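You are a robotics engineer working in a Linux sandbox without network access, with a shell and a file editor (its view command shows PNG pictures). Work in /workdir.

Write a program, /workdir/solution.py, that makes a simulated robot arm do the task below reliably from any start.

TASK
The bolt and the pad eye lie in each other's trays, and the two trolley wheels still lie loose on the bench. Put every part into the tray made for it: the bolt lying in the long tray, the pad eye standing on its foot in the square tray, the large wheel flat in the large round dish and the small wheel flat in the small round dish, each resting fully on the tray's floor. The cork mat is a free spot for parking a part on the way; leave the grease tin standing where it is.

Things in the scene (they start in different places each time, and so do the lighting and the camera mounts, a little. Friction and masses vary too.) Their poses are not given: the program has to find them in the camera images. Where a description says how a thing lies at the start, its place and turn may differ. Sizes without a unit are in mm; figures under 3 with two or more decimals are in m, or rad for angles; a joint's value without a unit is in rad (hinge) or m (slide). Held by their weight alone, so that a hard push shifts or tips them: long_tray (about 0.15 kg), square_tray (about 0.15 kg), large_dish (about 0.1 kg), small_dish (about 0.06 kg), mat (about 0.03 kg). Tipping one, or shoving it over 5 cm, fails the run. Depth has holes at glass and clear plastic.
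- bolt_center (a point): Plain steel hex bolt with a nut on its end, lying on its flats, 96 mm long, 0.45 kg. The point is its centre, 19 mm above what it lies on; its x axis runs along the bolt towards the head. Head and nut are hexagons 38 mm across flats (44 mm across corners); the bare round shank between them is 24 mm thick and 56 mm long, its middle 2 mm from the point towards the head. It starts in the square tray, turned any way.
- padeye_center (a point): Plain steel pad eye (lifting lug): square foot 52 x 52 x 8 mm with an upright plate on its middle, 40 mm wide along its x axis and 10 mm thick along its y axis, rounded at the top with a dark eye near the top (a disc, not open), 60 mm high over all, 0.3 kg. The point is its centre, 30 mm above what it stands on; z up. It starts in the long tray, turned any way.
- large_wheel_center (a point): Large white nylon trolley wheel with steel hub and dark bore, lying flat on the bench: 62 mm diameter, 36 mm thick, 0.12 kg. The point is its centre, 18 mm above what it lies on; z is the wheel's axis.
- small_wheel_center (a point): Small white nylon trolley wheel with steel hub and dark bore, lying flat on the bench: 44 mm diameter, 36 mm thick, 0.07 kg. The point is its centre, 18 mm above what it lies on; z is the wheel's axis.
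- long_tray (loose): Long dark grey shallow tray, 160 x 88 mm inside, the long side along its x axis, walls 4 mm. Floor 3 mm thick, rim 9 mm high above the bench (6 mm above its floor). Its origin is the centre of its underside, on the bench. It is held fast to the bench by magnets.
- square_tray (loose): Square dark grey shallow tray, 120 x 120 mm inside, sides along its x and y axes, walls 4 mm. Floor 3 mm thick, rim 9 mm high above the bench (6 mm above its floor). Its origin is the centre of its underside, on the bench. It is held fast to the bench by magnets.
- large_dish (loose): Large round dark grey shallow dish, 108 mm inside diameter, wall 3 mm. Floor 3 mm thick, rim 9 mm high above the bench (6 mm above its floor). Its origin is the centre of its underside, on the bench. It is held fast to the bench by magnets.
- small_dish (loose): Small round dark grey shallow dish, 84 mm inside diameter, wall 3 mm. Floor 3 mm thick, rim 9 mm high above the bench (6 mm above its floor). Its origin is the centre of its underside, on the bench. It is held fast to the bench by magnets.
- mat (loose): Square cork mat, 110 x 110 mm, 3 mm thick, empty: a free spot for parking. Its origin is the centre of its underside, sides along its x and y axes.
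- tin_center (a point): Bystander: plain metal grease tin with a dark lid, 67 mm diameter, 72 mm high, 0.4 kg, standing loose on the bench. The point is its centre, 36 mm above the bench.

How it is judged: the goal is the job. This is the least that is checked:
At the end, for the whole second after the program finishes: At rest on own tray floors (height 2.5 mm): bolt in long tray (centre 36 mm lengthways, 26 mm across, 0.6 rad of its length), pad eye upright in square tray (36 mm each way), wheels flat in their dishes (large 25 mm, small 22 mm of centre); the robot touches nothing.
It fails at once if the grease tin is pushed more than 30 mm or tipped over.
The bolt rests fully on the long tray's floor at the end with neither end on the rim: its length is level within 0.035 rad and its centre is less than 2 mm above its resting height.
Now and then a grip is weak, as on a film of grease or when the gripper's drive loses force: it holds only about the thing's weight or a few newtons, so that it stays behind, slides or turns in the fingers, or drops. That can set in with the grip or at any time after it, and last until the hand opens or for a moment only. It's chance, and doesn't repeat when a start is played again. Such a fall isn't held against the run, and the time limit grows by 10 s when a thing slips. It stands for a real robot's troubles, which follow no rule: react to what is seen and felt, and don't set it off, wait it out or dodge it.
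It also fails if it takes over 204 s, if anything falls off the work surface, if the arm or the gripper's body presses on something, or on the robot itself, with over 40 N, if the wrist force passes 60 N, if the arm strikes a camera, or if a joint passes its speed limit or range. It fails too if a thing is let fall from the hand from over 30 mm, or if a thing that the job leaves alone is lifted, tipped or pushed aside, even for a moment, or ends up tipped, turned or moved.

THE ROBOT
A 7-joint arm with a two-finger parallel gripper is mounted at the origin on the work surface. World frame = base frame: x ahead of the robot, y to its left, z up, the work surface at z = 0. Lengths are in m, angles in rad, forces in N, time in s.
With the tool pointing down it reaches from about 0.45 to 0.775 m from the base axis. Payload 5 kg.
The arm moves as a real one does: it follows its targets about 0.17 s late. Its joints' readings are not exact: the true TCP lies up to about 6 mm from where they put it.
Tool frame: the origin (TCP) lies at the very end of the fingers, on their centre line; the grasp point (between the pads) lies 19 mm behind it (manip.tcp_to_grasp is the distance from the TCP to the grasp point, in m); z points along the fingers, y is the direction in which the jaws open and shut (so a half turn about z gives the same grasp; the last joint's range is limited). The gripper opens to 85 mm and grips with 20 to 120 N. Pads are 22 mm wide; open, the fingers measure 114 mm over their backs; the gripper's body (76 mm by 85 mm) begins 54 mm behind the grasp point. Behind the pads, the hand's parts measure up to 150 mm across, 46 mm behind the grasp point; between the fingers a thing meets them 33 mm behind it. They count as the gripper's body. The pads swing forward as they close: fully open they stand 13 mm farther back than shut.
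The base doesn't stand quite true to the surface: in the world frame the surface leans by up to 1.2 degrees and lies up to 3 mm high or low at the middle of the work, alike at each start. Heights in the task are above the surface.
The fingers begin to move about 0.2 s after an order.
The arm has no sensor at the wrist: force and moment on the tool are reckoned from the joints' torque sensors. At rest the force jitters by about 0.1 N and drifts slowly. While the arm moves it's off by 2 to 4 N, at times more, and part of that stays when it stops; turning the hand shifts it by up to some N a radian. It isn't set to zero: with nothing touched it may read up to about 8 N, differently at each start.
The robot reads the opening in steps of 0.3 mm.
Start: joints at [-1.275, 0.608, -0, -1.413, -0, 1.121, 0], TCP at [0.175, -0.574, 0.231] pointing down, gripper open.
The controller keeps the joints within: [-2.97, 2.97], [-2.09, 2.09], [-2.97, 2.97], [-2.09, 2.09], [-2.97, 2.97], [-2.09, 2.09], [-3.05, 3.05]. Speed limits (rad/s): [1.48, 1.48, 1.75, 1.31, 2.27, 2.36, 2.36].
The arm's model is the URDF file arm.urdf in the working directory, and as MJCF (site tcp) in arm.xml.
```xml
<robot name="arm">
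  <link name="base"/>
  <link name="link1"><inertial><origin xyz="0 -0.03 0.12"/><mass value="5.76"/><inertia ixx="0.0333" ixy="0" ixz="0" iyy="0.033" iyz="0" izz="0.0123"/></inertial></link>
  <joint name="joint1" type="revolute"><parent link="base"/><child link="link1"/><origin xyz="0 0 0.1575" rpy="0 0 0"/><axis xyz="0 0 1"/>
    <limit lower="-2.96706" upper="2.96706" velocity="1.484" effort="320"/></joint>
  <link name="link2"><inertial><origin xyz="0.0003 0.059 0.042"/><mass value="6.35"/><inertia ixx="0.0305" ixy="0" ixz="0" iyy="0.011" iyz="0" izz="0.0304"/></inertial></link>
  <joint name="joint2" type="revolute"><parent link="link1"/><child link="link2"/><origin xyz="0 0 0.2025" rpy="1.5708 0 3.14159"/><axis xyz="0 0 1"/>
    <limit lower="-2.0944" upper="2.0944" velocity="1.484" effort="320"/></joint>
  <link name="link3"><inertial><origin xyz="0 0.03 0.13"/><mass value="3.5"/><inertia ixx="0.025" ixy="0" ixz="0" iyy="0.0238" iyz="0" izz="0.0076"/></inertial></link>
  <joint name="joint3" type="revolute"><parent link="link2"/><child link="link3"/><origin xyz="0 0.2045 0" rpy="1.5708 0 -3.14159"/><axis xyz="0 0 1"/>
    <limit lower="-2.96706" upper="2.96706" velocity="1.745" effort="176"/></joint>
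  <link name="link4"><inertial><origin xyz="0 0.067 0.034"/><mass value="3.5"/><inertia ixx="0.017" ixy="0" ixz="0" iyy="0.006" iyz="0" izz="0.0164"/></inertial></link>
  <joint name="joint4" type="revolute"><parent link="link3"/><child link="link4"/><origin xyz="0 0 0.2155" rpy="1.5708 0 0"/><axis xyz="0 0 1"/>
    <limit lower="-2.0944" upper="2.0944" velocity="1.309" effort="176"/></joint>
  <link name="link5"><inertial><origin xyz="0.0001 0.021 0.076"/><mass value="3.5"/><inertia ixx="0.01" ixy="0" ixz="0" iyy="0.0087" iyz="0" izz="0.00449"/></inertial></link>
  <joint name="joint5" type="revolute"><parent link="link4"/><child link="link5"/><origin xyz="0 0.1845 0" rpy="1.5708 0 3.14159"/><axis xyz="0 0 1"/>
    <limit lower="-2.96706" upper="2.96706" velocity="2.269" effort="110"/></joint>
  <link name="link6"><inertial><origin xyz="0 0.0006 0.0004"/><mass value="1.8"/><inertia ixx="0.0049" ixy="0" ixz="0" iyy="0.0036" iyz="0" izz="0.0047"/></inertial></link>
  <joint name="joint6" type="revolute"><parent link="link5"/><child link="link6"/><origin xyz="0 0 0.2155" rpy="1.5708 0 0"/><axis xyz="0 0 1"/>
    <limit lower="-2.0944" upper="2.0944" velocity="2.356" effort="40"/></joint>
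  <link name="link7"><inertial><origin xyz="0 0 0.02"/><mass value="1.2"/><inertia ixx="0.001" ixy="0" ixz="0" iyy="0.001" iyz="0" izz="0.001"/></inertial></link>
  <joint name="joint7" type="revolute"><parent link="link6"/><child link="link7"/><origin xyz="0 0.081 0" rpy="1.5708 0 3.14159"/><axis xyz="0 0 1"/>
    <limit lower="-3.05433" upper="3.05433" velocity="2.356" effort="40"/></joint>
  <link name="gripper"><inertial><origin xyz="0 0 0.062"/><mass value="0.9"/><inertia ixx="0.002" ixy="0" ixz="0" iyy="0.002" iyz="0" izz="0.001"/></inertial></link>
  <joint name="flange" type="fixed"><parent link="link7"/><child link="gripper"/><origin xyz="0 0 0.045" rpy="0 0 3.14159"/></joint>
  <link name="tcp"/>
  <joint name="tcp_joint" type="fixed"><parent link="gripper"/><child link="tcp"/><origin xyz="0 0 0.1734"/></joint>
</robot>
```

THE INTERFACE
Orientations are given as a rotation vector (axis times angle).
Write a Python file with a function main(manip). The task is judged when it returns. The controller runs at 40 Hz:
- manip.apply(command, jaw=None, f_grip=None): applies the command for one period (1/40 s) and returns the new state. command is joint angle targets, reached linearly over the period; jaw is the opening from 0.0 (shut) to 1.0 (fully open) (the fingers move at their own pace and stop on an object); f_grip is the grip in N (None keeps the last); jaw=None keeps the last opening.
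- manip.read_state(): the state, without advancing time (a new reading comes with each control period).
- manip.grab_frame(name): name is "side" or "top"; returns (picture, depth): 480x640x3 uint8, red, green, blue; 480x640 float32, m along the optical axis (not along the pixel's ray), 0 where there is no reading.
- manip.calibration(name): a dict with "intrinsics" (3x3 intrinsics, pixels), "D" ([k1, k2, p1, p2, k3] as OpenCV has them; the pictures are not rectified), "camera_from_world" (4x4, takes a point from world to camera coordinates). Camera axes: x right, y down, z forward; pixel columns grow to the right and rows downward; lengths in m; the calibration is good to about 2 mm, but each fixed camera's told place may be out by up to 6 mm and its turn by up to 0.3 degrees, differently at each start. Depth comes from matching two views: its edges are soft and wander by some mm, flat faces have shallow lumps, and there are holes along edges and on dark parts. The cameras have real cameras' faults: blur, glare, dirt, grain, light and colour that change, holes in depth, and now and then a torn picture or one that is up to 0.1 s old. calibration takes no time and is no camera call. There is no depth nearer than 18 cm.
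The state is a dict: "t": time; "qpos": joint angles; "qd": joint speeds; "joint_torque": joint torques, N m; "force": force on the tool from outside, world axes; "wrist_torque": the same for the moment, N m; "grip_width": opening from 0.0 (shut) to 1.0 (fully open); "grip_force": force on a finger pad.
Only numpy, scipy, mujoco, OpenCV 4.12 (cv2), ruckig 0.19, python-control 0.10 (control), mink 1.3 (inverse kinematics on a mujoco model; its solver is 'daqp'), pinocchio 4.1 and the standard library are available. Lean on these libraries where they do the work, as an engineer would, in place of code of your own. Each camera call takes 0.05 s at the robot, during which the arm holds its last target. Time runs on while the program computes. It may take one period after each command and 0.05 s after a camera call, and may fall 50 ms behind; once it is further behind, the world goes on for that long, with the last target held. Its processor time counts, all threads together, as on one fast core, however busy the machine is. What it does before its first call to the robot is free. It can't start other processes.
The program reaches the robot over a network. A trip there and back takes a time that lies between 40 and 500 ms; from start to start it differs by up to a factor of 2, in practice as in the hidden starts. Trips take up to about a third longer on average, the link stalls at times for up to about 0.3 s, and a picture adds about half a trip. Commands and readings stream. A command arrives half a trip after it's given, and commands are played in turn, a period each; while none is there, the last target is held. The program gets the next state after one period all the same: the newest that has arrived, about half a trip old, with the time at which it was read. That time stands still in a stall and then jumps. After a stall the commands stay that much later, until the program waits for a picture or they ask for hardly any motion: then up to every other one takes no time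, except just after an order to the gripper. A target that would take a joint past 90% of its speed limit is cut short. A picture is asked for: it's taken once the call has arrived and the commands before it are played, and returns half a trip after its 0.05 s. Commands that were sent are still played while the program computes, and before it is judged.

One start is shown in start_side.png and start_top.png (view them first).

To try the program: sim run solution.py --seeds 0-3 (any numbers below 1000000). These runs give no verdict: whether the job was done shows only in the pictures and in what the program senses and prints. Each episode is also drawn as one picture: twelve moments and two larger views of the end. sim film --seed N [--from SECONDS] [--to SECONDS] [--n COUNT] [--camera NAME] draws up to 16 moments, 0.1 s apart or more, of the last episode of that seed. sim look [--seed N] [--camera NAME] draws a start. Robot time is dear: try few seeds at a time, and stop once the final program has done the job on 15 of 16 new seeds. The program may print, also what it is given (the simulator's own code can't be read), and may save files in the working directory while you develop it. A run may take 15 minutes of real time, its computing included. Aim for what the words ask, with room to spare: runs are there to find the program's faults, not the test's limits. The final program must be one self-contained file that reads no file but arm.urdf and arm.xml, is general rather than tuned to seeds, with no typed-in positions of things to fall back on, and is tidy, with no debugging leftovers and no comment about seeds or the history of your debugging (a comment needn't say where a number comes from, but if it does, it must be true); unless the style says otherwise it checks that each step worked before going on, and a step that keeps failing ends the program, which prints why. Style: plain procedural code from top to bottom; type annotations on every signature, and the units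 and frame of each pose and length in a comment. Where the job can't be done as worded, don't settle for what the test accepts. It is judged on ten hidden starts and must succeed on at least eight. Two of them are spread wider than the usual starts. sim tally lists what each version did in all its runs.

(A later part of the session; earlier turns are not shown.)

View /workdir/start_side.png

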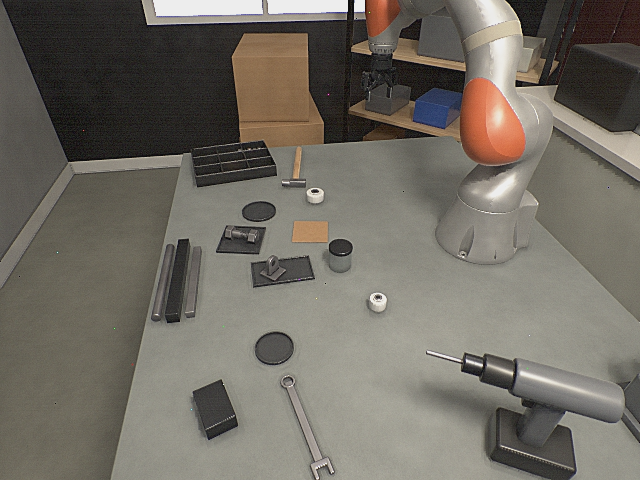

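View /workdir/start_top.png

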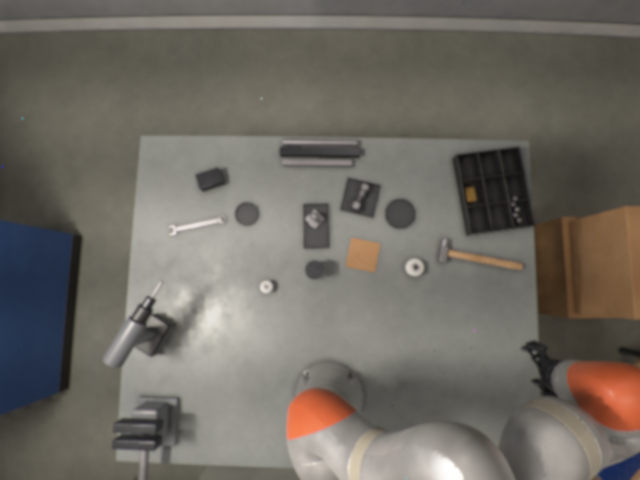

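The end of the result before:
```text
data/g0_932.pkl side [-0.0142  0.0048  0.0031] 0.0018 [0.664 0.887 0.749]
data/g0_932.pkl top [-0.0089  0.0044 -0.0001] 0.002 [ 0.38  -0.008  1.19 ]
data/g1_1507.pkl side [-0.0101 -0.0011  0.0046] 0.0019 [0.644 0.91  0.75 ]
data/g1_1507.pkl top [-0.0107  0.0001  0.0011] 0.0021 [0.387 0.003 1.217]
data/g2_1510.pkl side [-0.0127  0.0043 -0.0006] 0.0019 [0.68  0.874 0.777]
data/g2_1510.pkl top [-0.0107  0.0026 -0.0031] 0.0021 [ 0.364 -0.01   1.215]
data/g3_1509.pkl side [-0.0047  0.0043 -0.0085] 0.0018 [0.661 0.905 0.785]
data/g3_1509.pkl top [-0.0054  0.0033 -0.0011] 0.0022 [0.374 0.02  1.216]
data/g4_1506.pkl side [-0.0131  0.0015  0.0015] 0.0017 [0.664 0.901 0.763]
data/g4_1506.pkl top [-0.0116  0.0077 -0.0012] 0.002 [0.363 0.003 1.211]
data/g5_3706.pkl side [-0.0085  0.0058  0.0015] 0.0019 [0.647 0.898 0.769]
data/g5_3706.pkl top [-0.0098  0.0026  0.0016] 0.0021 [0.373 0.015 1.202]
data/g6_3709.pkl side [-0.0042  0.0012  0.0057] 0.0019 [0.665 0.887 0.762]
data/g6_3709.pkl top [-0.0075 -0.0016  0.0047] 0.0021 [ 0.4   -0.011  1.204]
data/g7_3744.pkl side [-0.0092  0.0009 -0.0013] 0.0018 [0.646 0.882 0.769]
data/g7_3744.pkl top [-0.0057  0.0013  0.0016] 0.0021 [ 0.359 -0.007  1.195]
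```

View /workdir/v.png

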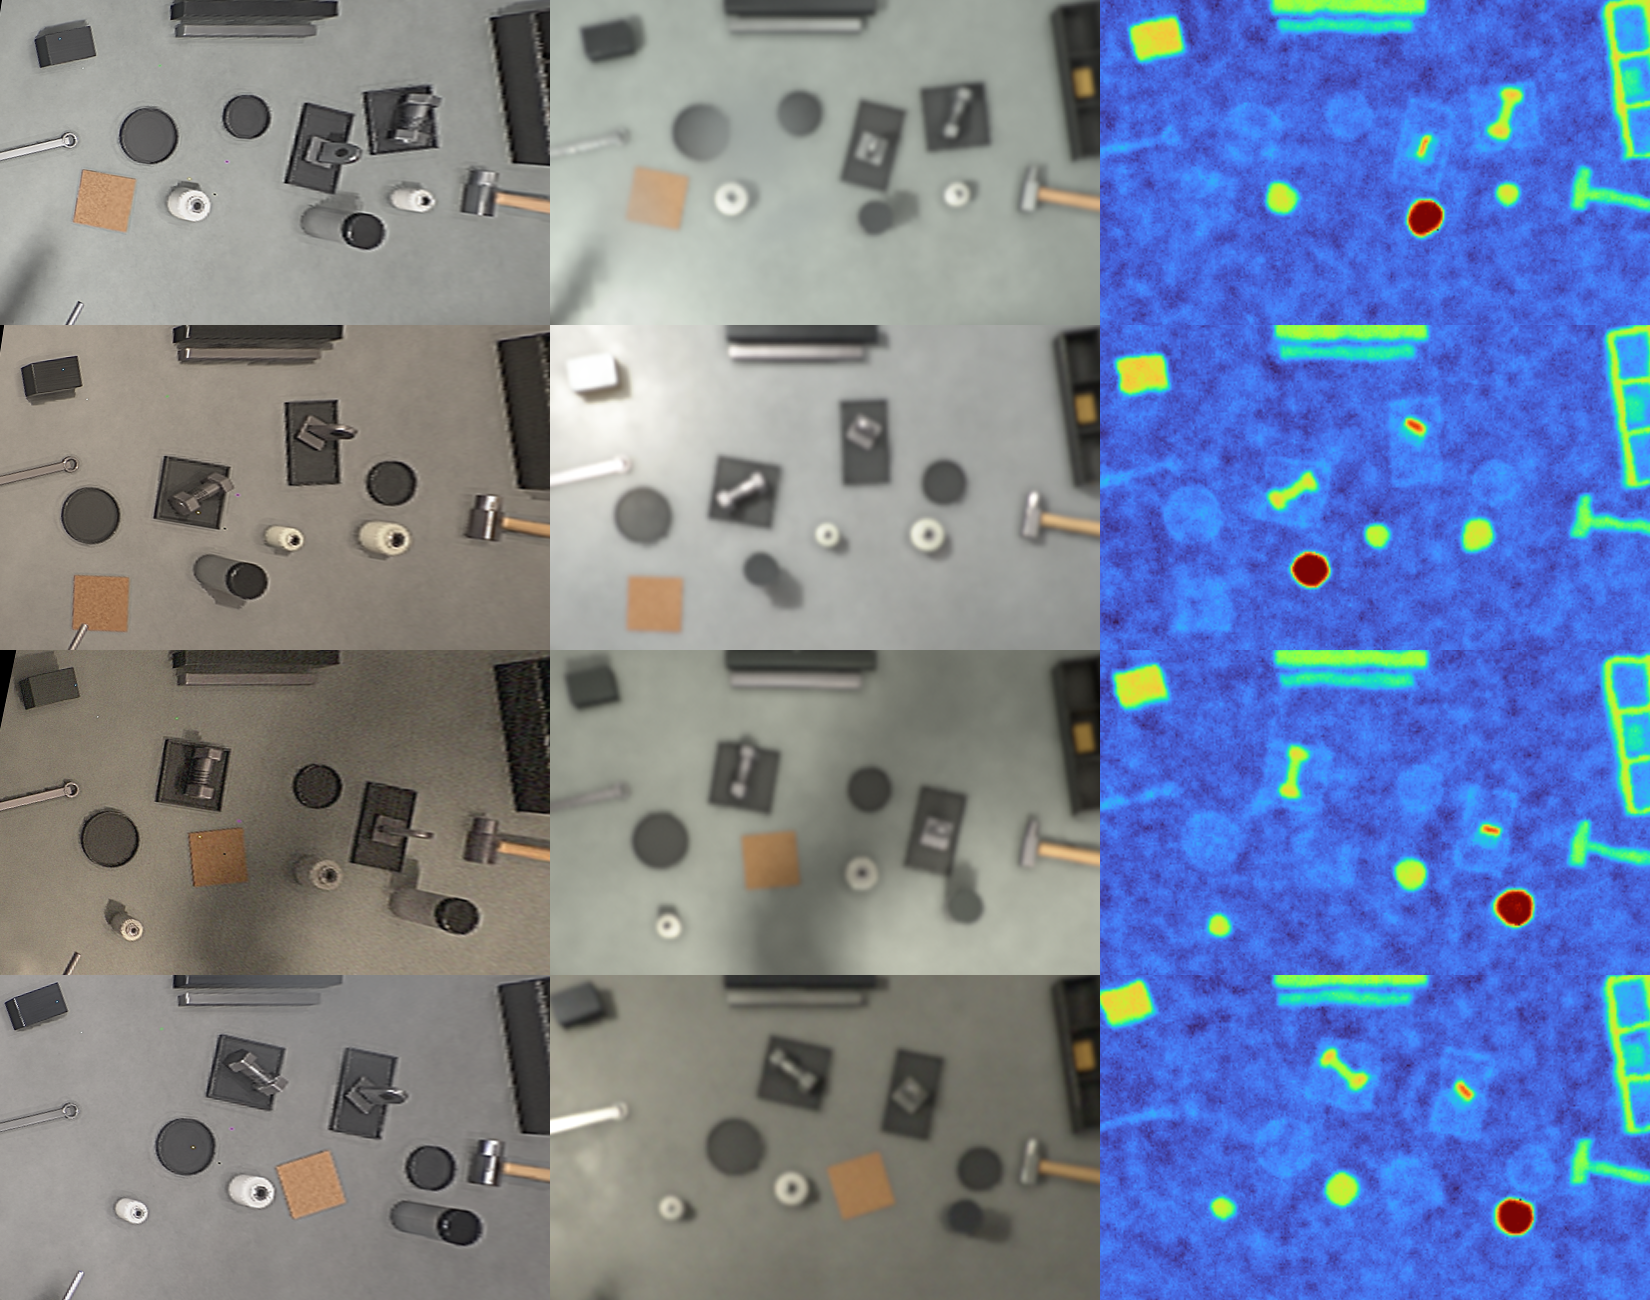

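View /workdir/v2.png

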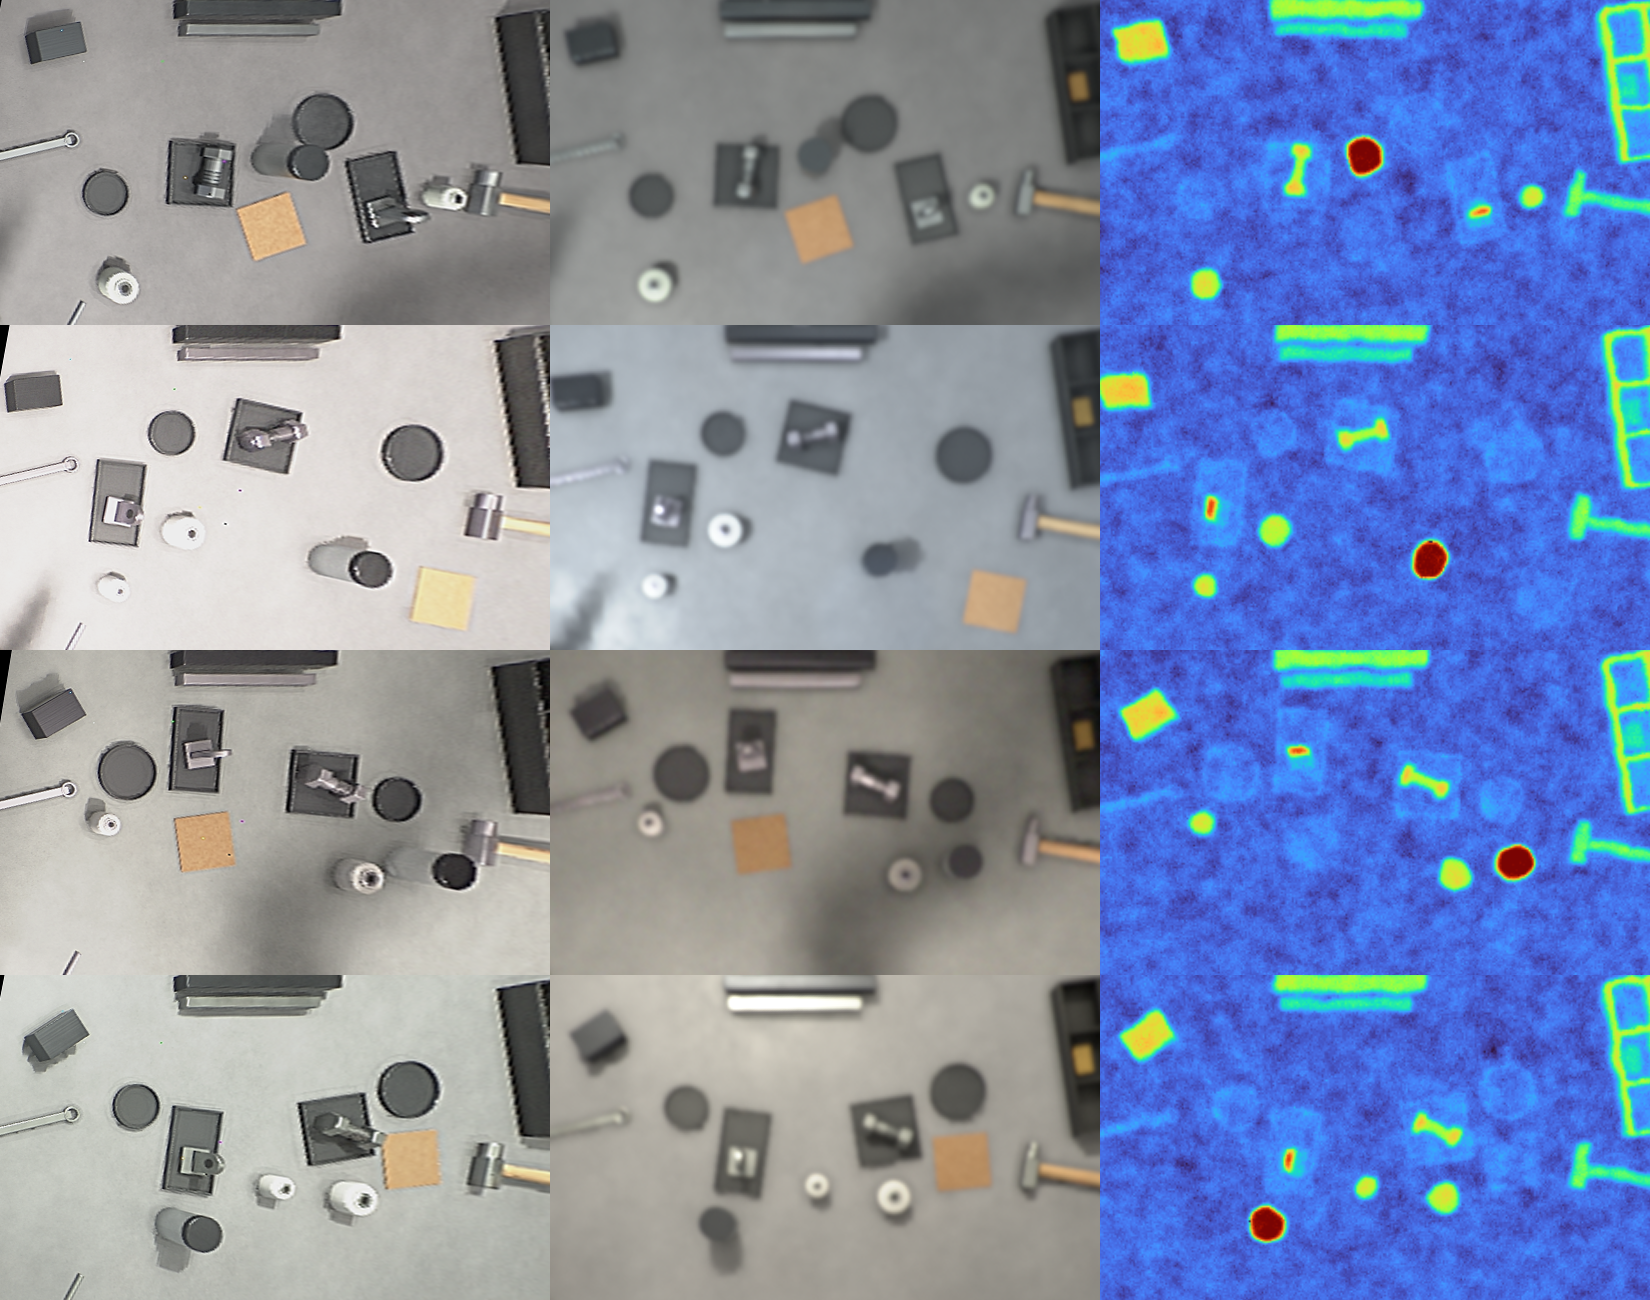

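```bash
cd /workdir; cat > head.py <<'E'
"""Sort a bolt, a pad eye and two wheels into their trays.

Frames and units: lengths in m, angles in rad, forces in N, times in s. "xy" and "yaw" are in
the world (base) frame, yaw about z from the x axis. A "height" is measured from the bench
surface, a "z" in the world frame. A flat pose is (x, y, yaw); a hand pose is (x, y, z, yaw) of
the TCP, pointing down, with yaw the direction of the tool's x axis (across the jaws' travel).
"""
from typing import Any, NamedTuple

import cv2
import mink
import mujoco
import numpy as np
import ruckig
from scipy import ndimage, optimize, sparse
from scipy.spatial.transform import Rotation

cv2.setNumThreads(1)


class Part(NamedTuple):
    geoms: str       # MJCF, m, origin at the middle of the underside
    half: tuple      # half length and half width of the footprint, m, part frame
    top: float       # height over all, m
    is_round: bool
    width: float     # thickness between the pads, m
    opening: float   # jaw opening on the way down, m
    tcp: float       # TCP above the underside when gripped, m
    grip: float      # grip while carrying, N


class Spot(NamedTuple):
    half: tuple      # outer half length and half width, m, own frame
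    wall: float      # wall thickness, m
    is_round: bool
    channel: int     # 0: stands out by being dark, 1: by being orange


PARTS = {
    "bolt": Part(
        '<geom type="cylinder" size=".012 .048" pos="0 0 .019" zaxis="1 0 0"/>'
        '<geom type="cylinder" size=".020 .010" pos=".038 0 .019" zaxis="1 0 0"/>'
        '<geom type="cylinder" size=".020 .010" pos="-.038 0 .019" zaxis="1 0 0"/>',
        (0.048, 0.022), 0.038, False, 0.024, 0.062, 0.008, 60.0),
    "pad eye": Part(
        '<geom type="box" size=".026 .026 .004" pos="0 0 .004"/>'
        '<geom type="box" size=".020 .005 .020" pos="0 0 .020"/>'
        '<geom type="cylinder" size=".020 .005" pos="0 0 .040" zaxis="0 1 0"/>',
        (0.026, 0.026), 0.060, False, 0.010, 0.055, 0.030, 50.0),
    "small wheel": Part(
        '<geom type="cylinder" size=".022 .018" pos="0 0 .018"/>',
        (0.022, 0.022), 0.036, True, 0.044, 0.080, 0.012, 30.0),
    "large wheel": Part(
        '<geom type="cylinder" size=".031 .018" pos="0 0 .018"/>',
        (0.031, 0.031), 0.036, True, 0.062, 0.085, 0.009, 30.0),
}
SPOTS = {
    "mat": Spot((0.055, 0.055), 0.0, False, 1),
    "long tray": Spot((0.084, 0.048), 0.004, False, 0),
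    "square tray": Spot((0.064, 0.064), 0.004, False, 0),
    "large dish": Spot((0.057, 0.057), 0.003, True, 0),
    "small dish": Spot((0.045, 0.045), 0.003, True, 0),
}
FLOOR = 0.003  # height of the trays' floors and of the mat, m
RIM = 0.009    # height of the trays' rims, m

# Maps of the bench: rows run along world x, columns along world y.
CELL = 0.003                          # m
MAP_ORIGIN = np.array([0.09, -0.72])  # world xy of cell (0, 0), m
MAP_SHAPE = (280, 480)
MAP_XY = MAP_ORIGIN + CELL * np.moveaxis(np.indices(MAP_SHAPE), 0, -1)
MAP_RADIUS = np.linalg.norm(MAP_XY, axis=-1)
REACH = (0.42, 0.795)                 # TCP from the base axis, pointing down, m
IN_REACH = (MAP_RADIUS > REACH[0]) & (MAP_RADIUS < REACH[1])


class Failure(Exception):
    """A step that cannot be completed; the message says why."""

E
cat > vision.py <<'E'

# ---------------------------------------------------------------- vision

class View(NamedTuple):
    """One camera's undistorted picture, placed in the bench frame (world xy, height; m)."""
    colour: np.ndarray   # RGB
    height: np.ndarray   # height of what each pixel sees, NaN in holes
    eye: np.ndarray      # camera centre
    to_ray: np.ndarray   # 3x3, pixel (u, v, 1) -> direction of its ray
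    plane: np.ndarray    # bench surface in the world frame: z = plane @ (x, y, 1)


def rot2(yaw: float) -> np.ndarray:
    return np.array([[np.cos(yaw), -np.sin(yaw)], [np.sin(yaw), np.cos(yaw)]])


def wrap_half_turn(angle: float) -> float:
    return (angle + np.pi / 2) % np.pi - np.pi / 2


def sample(grid: np.ndarray, xy: np.ndarray) -> np.ndarray:
    """Values of a bench map at world points xy (..., 2), m."""
    cells = np.moveaxis((xy - MAP_ORIGIN) / CELL, -1, 0)
    return ndimage.map_coordinates(grid, cells, order=1, mode="nearest")


def pixel_rays(to_ray: np.ndarray, rows: slice, cols: slice) -> np.ndarray:
    v, u = np.mgrid[rows, cols]
    return np.dstack([u, v, np.ones_like(u)]) @ to_ray.T


def project(view: View, points: np.ndarray) -> np.ndarray:
    """Pixels (u, v) of bench-frame points (..., 3), m."""
    uvw = (points - view.eye) @ np.linalg.inv(view.to_ray).T
    return uvw[..., :2] / uvw[..., 2:]


def median_of_three(frames: list) -> np.ndarray:
    """Per-pixel median; where there are NaN holes, one of the readings that exist."""
    a, b, c = frames
    return np.fmax(np.fmin(a, b), np.fmin(np.fmax(a, b), c))


def fit_bench(points: np.ndarray) -> np.ndarray:
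    """Plane z = plane @ (x, y, 1) through the bench among world points (n, 3), m."""
    radius = np.hypot(points[:, 0], points[:, 1])
    points = points[(radius > REACH[0]) & (radius < REACH[1]) & (np.abs(points[:, 2]) < 0.03)
                    & (points[:, 0] > np.abs(points[:, 1]))]
    if len(points) < 200:
        raise Failure("the bench is not in view")
    basis = np.c_[points[:, :2], np.ones(len(points))]
    keep = np.ones(len(points), bool)
    for _ in range(6):
        plane = np.linalg.lstsq(basis[keep], points[keep, 2], rcond=None)[0]
        miss = points[:, 2] - basis @ plane
        keep = np.abs(miss) < 2.2 * miss[keep].std()
    return plane


def capture(manip: Any, camera: str) -> View:
    """The median of three frames, which is rid of a torn picture and of passing holes."""
    frames = [manip.grab_frame(camera) for _ in range(3)]
    cal = manip.calibration(camera)
    k = np.asarray(cal["intrinsics"])
    world_from_camera = np.linalg.inv(cal["camera_from_world"])
    maps = cv2.initUndistortRectifyMap(k, np.asarray(cal["D"]), None, k, (640, 480), cv2.CV_32FC1)
    colour = cv2.remap(median_of_three([rgb for rgb, _ in frames]), *maps, cv2.INTER_LINEAR)
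    depth = median_of_three([np.where(d > 0, d, np.nan) for _, d in frames])
    depth = cv2.remap(depth, *maps, cv2.INTER_NEAREST, borderValue=np.nan)
    to_ray = world_from_camera[:3, :3] @ np.linalg.inv(k)
    eye = world_from_camera[:3, 3]
    points = eye + depth[..., None] * pixel_rays(to_ray, slice(0, 480), slice(0, 640))
    plane = fit_bench(points[::3, ::3].reshape(-1, 3))
    level = np.array([[1, 0, 0], [0, 1, 0], [-plane[0], -plane[1], 1]])
    height = (points @ level[2] - plane[2]).astype(np.float32)
    return View(colour, height, level @ eye - [0, 0, plane[2]], level @ to_ray, plane)


def shifted(view: View, shift: np.ndarray) -> View:
    """The view with its camera moved by a world xy shift, m."""
    return view._replace(eye=view.eye + [*shift, 0.0])


def edge_maps(view: View) -> np.ndarray:
    """Saturated gradients (channel, axis, row, column) of darkness and of orange on the bench
    map, pointing into the trays and the mat. Zero where something tall hides the bench."""
    pixels = project(view, np.dstack([MAP_XY, np.full(MAP_SHAPE, RIM / 2)])).astype(np.float32)
    colour = cv2.remap(cv2.GaussianBlur(view.colour, (0, 0), 0.6), pixels, None, cv2.INTER_LINEAR)
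    light = np.log(colour.astype(np.float32) + 10)
    height = cv2.remap(view.height, pixels, None, cv2.INTER_NEAREST, borderValue=1.0)
    flat = ~ndimage.binary_dilation(np.abs(height) > 0.015, iterations=2)
    maps = []
    for channel in (-light.mean(axis=2), light[..., 0] - light[..., 2]):
        slope = np.array(np.gradient(cv2.GaussianBlur(channel, (0, 0), 1.0)))
        maps.append(flat * slope / np.sqrt((slope ** 2).sum(axis=0) + 0.05 ** 2))
    return np.array(maps, np.float32)


def camera_offset(top: View, side: View) -> np.ndarray:
    """World xy, m, by which the side camera sees the flat things shifted from the top one."""
    span = 10
    top_edges = (edge_maps(top) * IN_REACH).reshape(4, *MAP_SHAPE)[:, span:-span, span:-span]
    side_edges = edge_maps(side).reshape(4, *MAP_SHAPE)
    match = sum(cv2.matchTemplate(s, t, cv2.TM_CCORR) for s, t in zip(side_edges, top_edges))
    match = ndimage.zoom(match, (8 * span + 1) / (2 * span + 1))
    return (np.array(np.unravel_index(match.argmax(), match.shape)) / 4 - span) * CELL


def outline(half: tuple, is_round: bool) -> tuple[np.ndarray, np.ndarray]:
    """Points (n, 2), m, on a circle or rectangle in its own frame, and their outward normals."""
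    if is_round:
        angle = np.linspace(0, 2 * np.pi, 96, endpoint=False)
        normals = np.c_[np.cos(angle), np.sin(angle)]
        return half[0] * normals, normals
    normals = np.repeat([[1.0, 0], [0, 1], [-1, 0], [0, -1]], 24, axis=0)
    along = np.tile(np.linspace(-1, 1, 24), 4)[:, None]
    return (normals + along * normals[:, ::-1]) * half, normals


def depth_inside(spot: Spot, pose: np.ndarray, xy: np.ndarray) -> np.ndarray:
    """How far, m, world points xy lie inside the outer edge of a spot at a flat pose."""
    local = (xy - pose[:2]) @ rot2(pose[2])
    if spot.is_round:
        return spot.half[0] - np.linalg.norm(local, axis=-1)
    return (spot.half - np.abs(local)).min(axis=-1)


def outline_score(spot: Spot, pose: np.ndarray, edges: np.ndarray) -> float:
    """Mean edge strength, up to 1, along the outline of a spot at a flat pose."""
    points, normals = outline(spot.half, spot.is_round)
    points, normals = pose[:2] + points @ rot2(pose[2]).T, normals @ rot2(pose[2]).T
    return -float(np.mean(sum(sample(edges[i], points) * normals[:, i] for i in range(2))))


def find_spot(name: str, edges: np.ndarray, allowed: np.ndarray) -> np.ndarray:
    """Flat pose of the tray, dish or mat whose outline best fits the edges, among the allowed
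    map cells."""
    spot = SPOTS[name]
    edges = edges[spot.channel]
    inflow = -np.gradient(edges[0], axis=0) - np.gradient(edges[1], axis=1)
    patch = CELL * np.moveaxis(np.mgrid[-34:35, -34:35], 0, -1)
    turn = np.pi / 2 if spot.half[0] == spot.half[1] else np.pi
    best, start = -np.inf, np.zeros(3)
    for yaw in [0.0] if spot.is_round else np.arange(0, turn, np.pi / 24):
        shape = np.clip(depth_inside(spot, np.array([0, 0, yaw]), patch) / CELL + 0.5, 0, 1)
        match = np.where(allowed, cv2.filter2D(inflow, -1, shape.astype(np.float32)), -np.inf)
        if match.max() > best:
            best, start = match.max(), np.r_[MAP_XY.reshape(-1, 2)[match.argmax()], yaw]
    simplex = start + np.r_[np.zeros((1, 3)), np.diag([CELL, CELL, 0.05])]
    fit = optimize.minimize(lambda pose: -outline_score(spot, pose, edges), start,
                            method="Nelder-Mead",
                            options={"initial_simplex": simplex, "xatol": 3e-4, "fatol": 1e-3})
    DBG(name, fit.x.round(4), round(-fit.fun, 2))
    if -fit.fun < 0.25:
        raise Failure(f"cannot find the {name}")
    return fit.x


def height_map(views: list) -> np.ndarray:
    """Height, m, of whatever stands on each map cell: the first view's, with the second's in
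    its larger holes."""
    result = np.full(MAP_SHAPE, -1.0, np.float32)
    for view in views:
        rays = pixel_rays(view.to_ray, slice(0, 480), slice(0, 640))
        seen = (view.height > -0.02) & (view.height < 0.35)
        rays, height = rays[seen], view.height[seen]
        xy = view.eye[:2] + rays[:, :2] * ((height - view.eye[2]) / rays[:, 2])[:, None]
        cells = np.round((xy - MAP_ORIGIN) / CELL).astype(int)
        on_map = ((cells >= 0) & (cells < MAP_SHAPE)).all(axis=1)
        grid = np.full(MAP_SHAPE, -1.0, np.float32)
        np.maximum.at(grid, tuple(cells[on_map].T), height[on_map])
        grid = np.where(grid > -1, grid, cv2.morphologyEx(grid, cv2.MORPH_CLOSE, np.ones((3, 3))))
        result = np.where(result > -1, result, grid)
    return cv2.medianBlur(np.maximum(result, 0), 3)


def part_model(part: Part) -> tuple[mujoco.MjModel, mujoco.MjData]:
    model = mujoco.MjModel.from_xml_string(f"<mujoco><worldbody>{part.geoms}</worldbody></mujoco>")
    data = mujoco.MjData(model)
    mujoco.mj_forward(model, data)
    return model, data


def render_height(shape: tuple, pose: np.ndarray, eye: np.ndarray, rays: np.ndarray) -> np.ndarray:
    """Heights, m, that rays from eye (bench frame) would see of a part standing at pose
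    (x, y, yaw, height of its underside), softened like the cameras' depth."""
    to_part = Rotation.from_euler("z", pose[2]).as_matrix()
    count = rays.size // 3
    hit, reach = np.empty(count, np.int32), np.empty(count)
    mujoco.mj_multiRay(*shape, (eye - pose[[0, 1, 3]]) @ to_part, (rays @ to_part).ravel(),
                       None, 1, -1, hit, reach, None, count, 10.0)
    height = np.where(hit >= 0, eye[2] + reach * rays[..., 2].ravel(), pose[3])
    return cv2.GaussianBlur(height.reshape(rays.shape[:2]), (0, 0), SIG)
SIG=1.3

def guess_part(part: Part, heights: np.ndarray) -> np.ndarray:
    """Pose (x, y, yaw, underside height) at which the part's shape best matches the map."""
    shape = part_model(part)
    patch = CELL * np.moveaxis(np.mgrid[-22:23, -22:23], 0, -1)
    rays = np.dstack([patch, np.full(patch.shape[:2], -1.0)])
    best, guess = np.inf, np.zeros(4)
    for yaw in [0.0] if part.is_round else np.arange(0, np.pi, np.pi / 12):
        template = render_height(shape, np.array([0, 0, yaw, FLOOR]), np.array([0, 0, 1.0]), rays)
        near = ndimage.binary_dilation(template > 0.012, iterations=4).astype(np.float32)
        template = (template * near).astype(np.float32)
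        miss = (cv2.filter2D(heights ** 2, -1, near) - 2 * cv2.filter2D(heights, -1, template)
                + (template ** 2).sum()) / (template ** 2).sum()
        miss[(MAP_RADIUS < REACH[0] - 0.03) | (MAP_RADIUS > REACH[1] + 0.03)] = np.inf
        if miss.min() < best:
            best, guess = miss.min(), np.r_[MAP_XY.reshape(-1, 2)[miss.argmin()], yaw, FLOOR]
    return guess


def find_part(name: str, views: list, heights: np.ndarray) -> np.ndarray:
    """Pose (x, y, yaw, underside height) of a part, its shape fitted to both cameras' depth."""
    part = PARTS[name]
    shape = part_model(part)
    pose = guess_part(part, heights)
    windows = []
    for view in views:
        u, v = np.round(project(view, np.r_[pose[:2], part.top / 2])).astype(int)
        rows, cols = slice(max(v - 27, 0), min(v + 28, 480)), slice(max(u - 27, 0), min(u + 28, 640))
        rays = pixel_rays(view.to_ray, rows, cols)
        seen = view.height[rows, cols]
        near = ndimage.binary_dilation(render_height(shape, pose, view.eye, rays) > 0.01, iterations=3)
        windows.append((view.eye, rays, seen, near & np.isfinite(seen)))

    def misfit(at: np.ndarray) -> np.ndarray:
        return np.concatenate([(render_height(shape, at, eye, rays) - seen)[use]
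                               for eye, rays, seen, use in windows])

    # The rendering is in whole pixels, so the differences are taken over coarse steps.
    steps = np.diag([0.002, 0.002, 0.08, 0.002])

    def slopes(at: np.ndarray) -> np.ndarray:
        return np.transpose([(misfit(at + s) - misfit(at - s)) / (2 * s.sum()) for s in steps])

    fit = optimize.least_squares(misfit, pose, slopes, x_scale=np.diag(steps), loss="soft_l1",
                                 f_scale=0.004, max_nfev=7)
    DBG(name, fit.x.round(4), 'moved', (fit.x-pose).round(3), 'err', np.abs(fit.fun).mean().round(4))
    if len(fit.fun) < 100 or np.abs(fit.fun).mean() > 0.006:
        raise Failure(f"cannot find the {name} standing as it should")
    return fit.x


def find_spots(views: list, heights: np.ndarray) -> dict:
    """Flat poses of the trays, dishes and mat. Each tray is sought around the part it holds."""
    edges = np.mean([edge_maps(view) for view in views], axis=0)
    holds = {"long tray": "pad eye", "square tray": "bolt"}
    free = IN_REACH.copy()
    poses = {}
    for name, spot in SPOTS.items():
        if name in holds:
            xy = guess_part(PARTS[holds[name]], heights)[:2]
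            allowed = np.linalg.norm(MAP_XY - xy, axis=-1) < spot.half[0]
        else:
            allowed = ndimage.maximum_filter(heights, 11) < 0.02
        poses[name] = find_spot(name, edges, free & allowed)
        free &= depth_inside(spot, poses[name], MAP_XY) < -0.035
    return poses
E
cat > tv.py <<'E'
import pickle,glob,time,sys
DBG=print
exec(open('head.py').read()+open('vision.py').read())
class M:
    def __init__(s,f,i=0): s.o=pickle.load(open(f,'rb'));s.i={'top':i,'side':i}
    def grab_frame(s,n): s.i[n]+=1;return s.o['fr'][n][s.i[n]-1]
    def calibration(s,n): return s.o['cal'][n]
def draw(views,spots,parts):
    ims=[]
    for v,(x0,y0,x1,y1) in zip(views,((200,150,460,320),(170,170,430,400))):
        S=3;im=cv2.resize(v.colour[...,::-1],None,fx=S,fy=S,interpolation=cv2.INTER_CUBIC)
        def pl(p,z,c):
            for u in project(v,np.c_[p,np.full(len(p),z)]): cv2.circle(im,tuple(((u+.5)*S-.5).round().astype(int).tolist()),0,c,-1)
        for n,p in spots.items(): pl(p[:2]+outline(SPOTS[n].half,SPOTS[n].is_round)[0]@rot2(p[2]).T,.006,(0,255,0))
        for n,p in parts.items():
            P=PARTS[n];pl(p[:2]+outline(P.half,P.is_round)[0]@rot2(p[2]).T,p[3]+{'bolt':.019,'pad eye':.008}.get(n,.036),(0,0,255))
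        ims.append(im[y0*S:y1*S,x0*S:x1*S])
    return np.vstack(ims)
if __name__=='__main__':
  out=[]
  for f in sorted(glob.glob('data/g*')):
    print(f);m=M(f);t=time.process_time()
    top,side=capture(m,'top'),capture(m,'side');t1=time.process_time()
    off=camera_offset(top,side);print('off',off)
    views=[shifted(top,off/2),shifted(side,-off/2)]
    H=height_map(views);t2=time.process_time()
    spots=find_spots(views,H);t3=time.process_time()
    parts={n:find_part(n,views,H) for n in PARTS};print('time',np.diff([t,t1,t2,t3,time.process_time()]).round(2))
    out.append(draw(views,spots,parts))
  for i in range(0,len(out),2): cv2.imwrite(f'o{i//2}.png',np.hstack(out[i:i+2]))
E
python -c "import mujoco;print(mujoco.__version__, mujoco.mj_multiRay.__doc__)"; OMP_NUM_THREADS=1 OPENBLAS_NUM_THREADS=1 python tv.py
```

```text
3.10.0 mj_multiRay(m: mujoco._structs.MjModel, d: mujoco._structs.MjData, pnt: typing.Annotated[numpy.typing.NDArray[numpy.float64], "[3, 1]"], vec: typing.Annotated[numpy.typing.NDArray[numpy.float64], "[m, 1]"], geomgroup: typing.Annotated[numpy.typing.NDArray[numpy.uint8], "[6, 1]"] | None, flg_static: bool, bodyexclude: typing.SupportsInt | typing.SupportsIndex, geomid: typing.Annotated[numpy.typing.NDArray[numpy.int32], "[m, 1]", "flags.writeable"], dist: typing.Annotated[numpy.typing.NDArray[numpy.float64], "[m, 1]", "flags.writeable"], normal: typing.Annotated[numpy.typing.NDArray[numpy.float64], "[m, 1]", "flags.writeable"] | None, nray: typing.SupportsInt | typing.SupportsIndex, cutoff: typing.SupportsFloat | typing.SupportsIndex) -> None

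Intersect multiple rays emanating from a single point, compute normals if given. Similar semantics to mj_ray, but vec, normal and dist are arrays. Geoms further than cutoff are ignored.

data/g0_932.pkl
off [-0.00525  0.00675]
mat [0.5021 0.3387 1.3843] 0.81
long tray [ 0.6069 -0.0907  2.8946] 0.85
square tray [ 0.6639 -0.2529  0.1087] 0.81
large dish [ 0.6317  0.2506 -0.0007] 0.83
small dish [0.6695 0.055  0.0404] 0.89
bolt [ 6.6560e-01 -2.5210e-01  2.8265e+00  2.4000e-03] moved [-0.    -0.    -0.053 -0.001] err 0.0025
pad eye [ 0.5997 -0.0904  2.8114  0.0029] moved [-0.003 -0.    -0.068 -0.   ] err 0.0021
small wheel [ 0.5078 -0.2567 -0.3371 -0.0025] moved [-0.002  0.001 -0.337 -0.006] err 0.0027
large wheel [ 0.4981  0.1865 -0.5828 -0.0024] moved [ 0.    -0.002 -0.583 -0.005] err 0.0025
time [0.06 0.09 0.74 0.47]
data/g1_1507.pkl
off [0.00075 0.00525]
mat [ 0.3432  0.3451 -0.0386] 0.83
long tray [ 0.665  -0.0762  0.0336] 0.86
square tray [0.5655 0.1655 1.3912] 0.85
large dish [0.5193 0.3668 0.0357] 0.92
small dish [ 0.5845 -0.234   0.0252] 0.92
bolt [0.565  0.1639 2.0877 0.0032] moved [-0.002 -0.001 -0.007  0.   ] err 0.0026
pad eye [ 0.6862 -0.074   1.126   0.0021] moved [-0.004 -0.002  0.079 -0.001] err 0.0029
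small wheel [ 4.7760e-01 -6.0000e-04  4.8055e+00 -1.9000e-03] moved [-2.000e-03 -1.000e-03  4.805e+00 -5.000e-03] err 0.0028
large wheel [ 0.4797 -0.1977  0.0007  0.0006] moved [-0.     0.     0.001 -0.002] err 0.003
time [0.03 0.07 0.74 0.45]
data/g2_1510.pkl
off [0.006 0.003]
mat [0.4832 0.1117 0.0965] 0.87
long tray [ 0.5437 -0.2176  2.9396] 0.85
square tray [0.6509 0.1635 1.415 ] 0.84
large dish [0.5205 0.33   0.0606] 0.92
small dish [ 0.6249 -0.085   0.0284] 0.92
bolt [0.6517 0.1616 2.9137 0.0031] moved [-0.002 -0.     0.034  0.   ] err 0.0026
pad eye [ 0.539  -0.2216  1.4115  0.0016] moved [ 0.002  0.003  0.102 -0.001] err 0.0032
small wheel [ 3.519000e-01  3.065000e-01  6.578578e+02 -1.600000e-03] moved [-2.00000e-03 -2.00000e-03  6.57858e+02 -5.00000e-03] err 0.0031
large wheel [ 0.4539 -0.0686  0.286  -0.0031] moved [-0.002  0.     0.286 -0.006] err 0.0032
time [0.03 0.07 0.72 0.48]
data/g3_1509.pkl
off [ 0.003  -0.0015]
mat [ 0.4805 -0.0711  0.3119] 0.87
long tray [ 0.6632 -0.1737  2.9348] 0.81
square tray [0.7054 0.0621 1.3465] 0.81
large dish [0.5564 0.181  0.0635] 0.89
small dish [ 0.513  -0.3092  0.0377] 0.91
bolt [0.7051 0.0613 0.9274 0.0026] moved [-0.003 -0.002  0.142 -0.   ] err 0.0028
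pad eye [ 0.6593 -0.1709  0.7237  0.0027] moved [-0.001  0.    -0.062 -0.   ] err 0.0026
small wheel [ 4.32100e-01  3.00500e-01  2.09833e+01 -1.20000e-03] moved [-3.0000e-03  0.0000e+00  2.0983e+01 -4.0000e-03] err 0.003
large wheel [ 4.70600e-01  6.57000e-02  3.80468e+01 -2.60000e-03] moved [-0.0000e+00 -0.0000e+00  3.8047e+01 -6.0000e-03] err 0.0032
time [0.03 0.07 0.72 0.46]
data/g4_1506.pkl
off [ 0.00375 -0.00525]
mat [0.4456 0.0107 0.3274] 0.86
long tray [ 0.5045 -0.2037  0.2074] 0.81
square tray [ 0.5529  0.1533 -0.0423] 0.81
large dish [ 0.6542 -0.0908  0.03  ] 0.77
small dish [ 0.513   0.3431 -0.0112] 0.9
bolt [0.5576 0.1474 2.9536 0.0033] moved [-0.003 -0.003  0.074  0.   ] err 0.0027
pad eye [ 4.7590e-01 -2.0580e-01  1.8203e+00  1.7000e-03] moved [-0.001  0.001 -0.012 -0.001] err 0.0026
small wheel [ 5.07000e-01 -3.09800e-01 -4.76231e+01 -2.00000e-03] moved [-0.0000e+00  2.0000e-03 -4.7623e+01 -5.0000e-03] err 0.0035
large wheel [ 0.3364  0.3299 -0.3099 -0.0033] moved [ 0.    -0.003 -0.31  -0.006] err 0.003
time [0.04 0.07 0.73 0.44]
data/g5_3706.pkl
off [0.00375 0.00375]
mat [ 0.3516 -0.3363  1.3878] 0.76
long tray [0.544  0.3148 3.0331] 0.84
square tray [0.6771 0.0252 1.3498] 0.83
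large dish [ 0.6421 -0.2757  0.0326] 0.91
small dish [0.6829 0.2065 0.022 ] 0.92
bolt [0.676  0.0261 1.8327 0.0034] moved [-0.002 -0.001  0.     0.   ] err 0.0027
pad eye [5.260e-01 3.167e-01 2.959e+00 2.400e-03] moved [-0.005 -0.004  0.079 -0.001] err 0.0029
small wheel [ 3.79400e-01  3.36500e-01  2.03782e+01 -2.10000e-03] moved [-2.0000e-03  1.0000e-03  2.0378e+01 -5.0000e-03] err 0.0033
large wheel [ 0.4886  0.1976  0.9806 -0.0027] moved [-0.003 -0.003  0.981 -0.006] err 0.0028
time [0.03 0.08 0.73 0.49]
data/g6_3709.pkl
off [0.003 0.012]
mat [0.515  0.1345 0.1318] 0.86
long tray [0.7001 0.1534 3.0784] 0.86
square tray [ 0.6322 -0.0988  1.4859] 0.82
large dish [0.6557 0.2911 0.0649] 0.92
small dish [ 0.6005 -0.2478  0.0407] 0.93
bolt [ 6.3490e-01 -9.2300e-02  1.1717e+00  6.0000e-04] moved [-0.001 -0.002 -0.137 -0.002] err 0.0032
pad eye [0.6896 0.1531 1.686  0.0025] moved [-0.003 -0.003 -0.147 -0.   ] err 0.0028
small wheel [ 0.5539  0.3462 -0.7622 -0.0035] moved [-0.001  0.001 -0.762 -0.007] err 0.0034
large wheel [ 4.5110e-01 -1.5080e-01  9.5388e+00 -1.1000e-03] moved [-2.000e-03 -1.000e-03  9.539e+00 -4.000e-03] err 0.0027
time [0.04 0.07 0.71 0.47]
data/g7_3744.pkl
off [0.0045  0.00225]
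mat [ 0.5299 -0.2722  0.0878] 0.79
long tray [0.547  0.166  3.0044] 0.84
square tray [ 0.5899 -0.1224  0.155 ] 0.84
large dish [ 0.6691 -0.2663  0.0334] 0.92
small dish [0.6355 0.278  0.0254] 0.9
bolt [ 0.5882 -0.1224  1.1925  0.0029] moved [-0.003 -0.002 -0.116 -0.   ] err 0.0035
pad eye [0.5276 0.1662 2.9567 0.0035] moved [-0.    -0.002  0.077  0.   ] err 0.0024
small wheel [ 4.76900e-01  1.71000e-02  3.81956e+01 -0.00000e+00] moved [-0.0000e+00 -4.0000e-03  3.8196e+01 -3.0000e-03] err 0.0029
large wheel [ 0.4554 -0.1354 -0.8699 -0.0022] moved [-0.001 -0.    -0.87  -0.005] err 0.0032
time [0.03 0.07 0.72 0.49]
```

View /workdir/o2.png

View /workdir/o3.png

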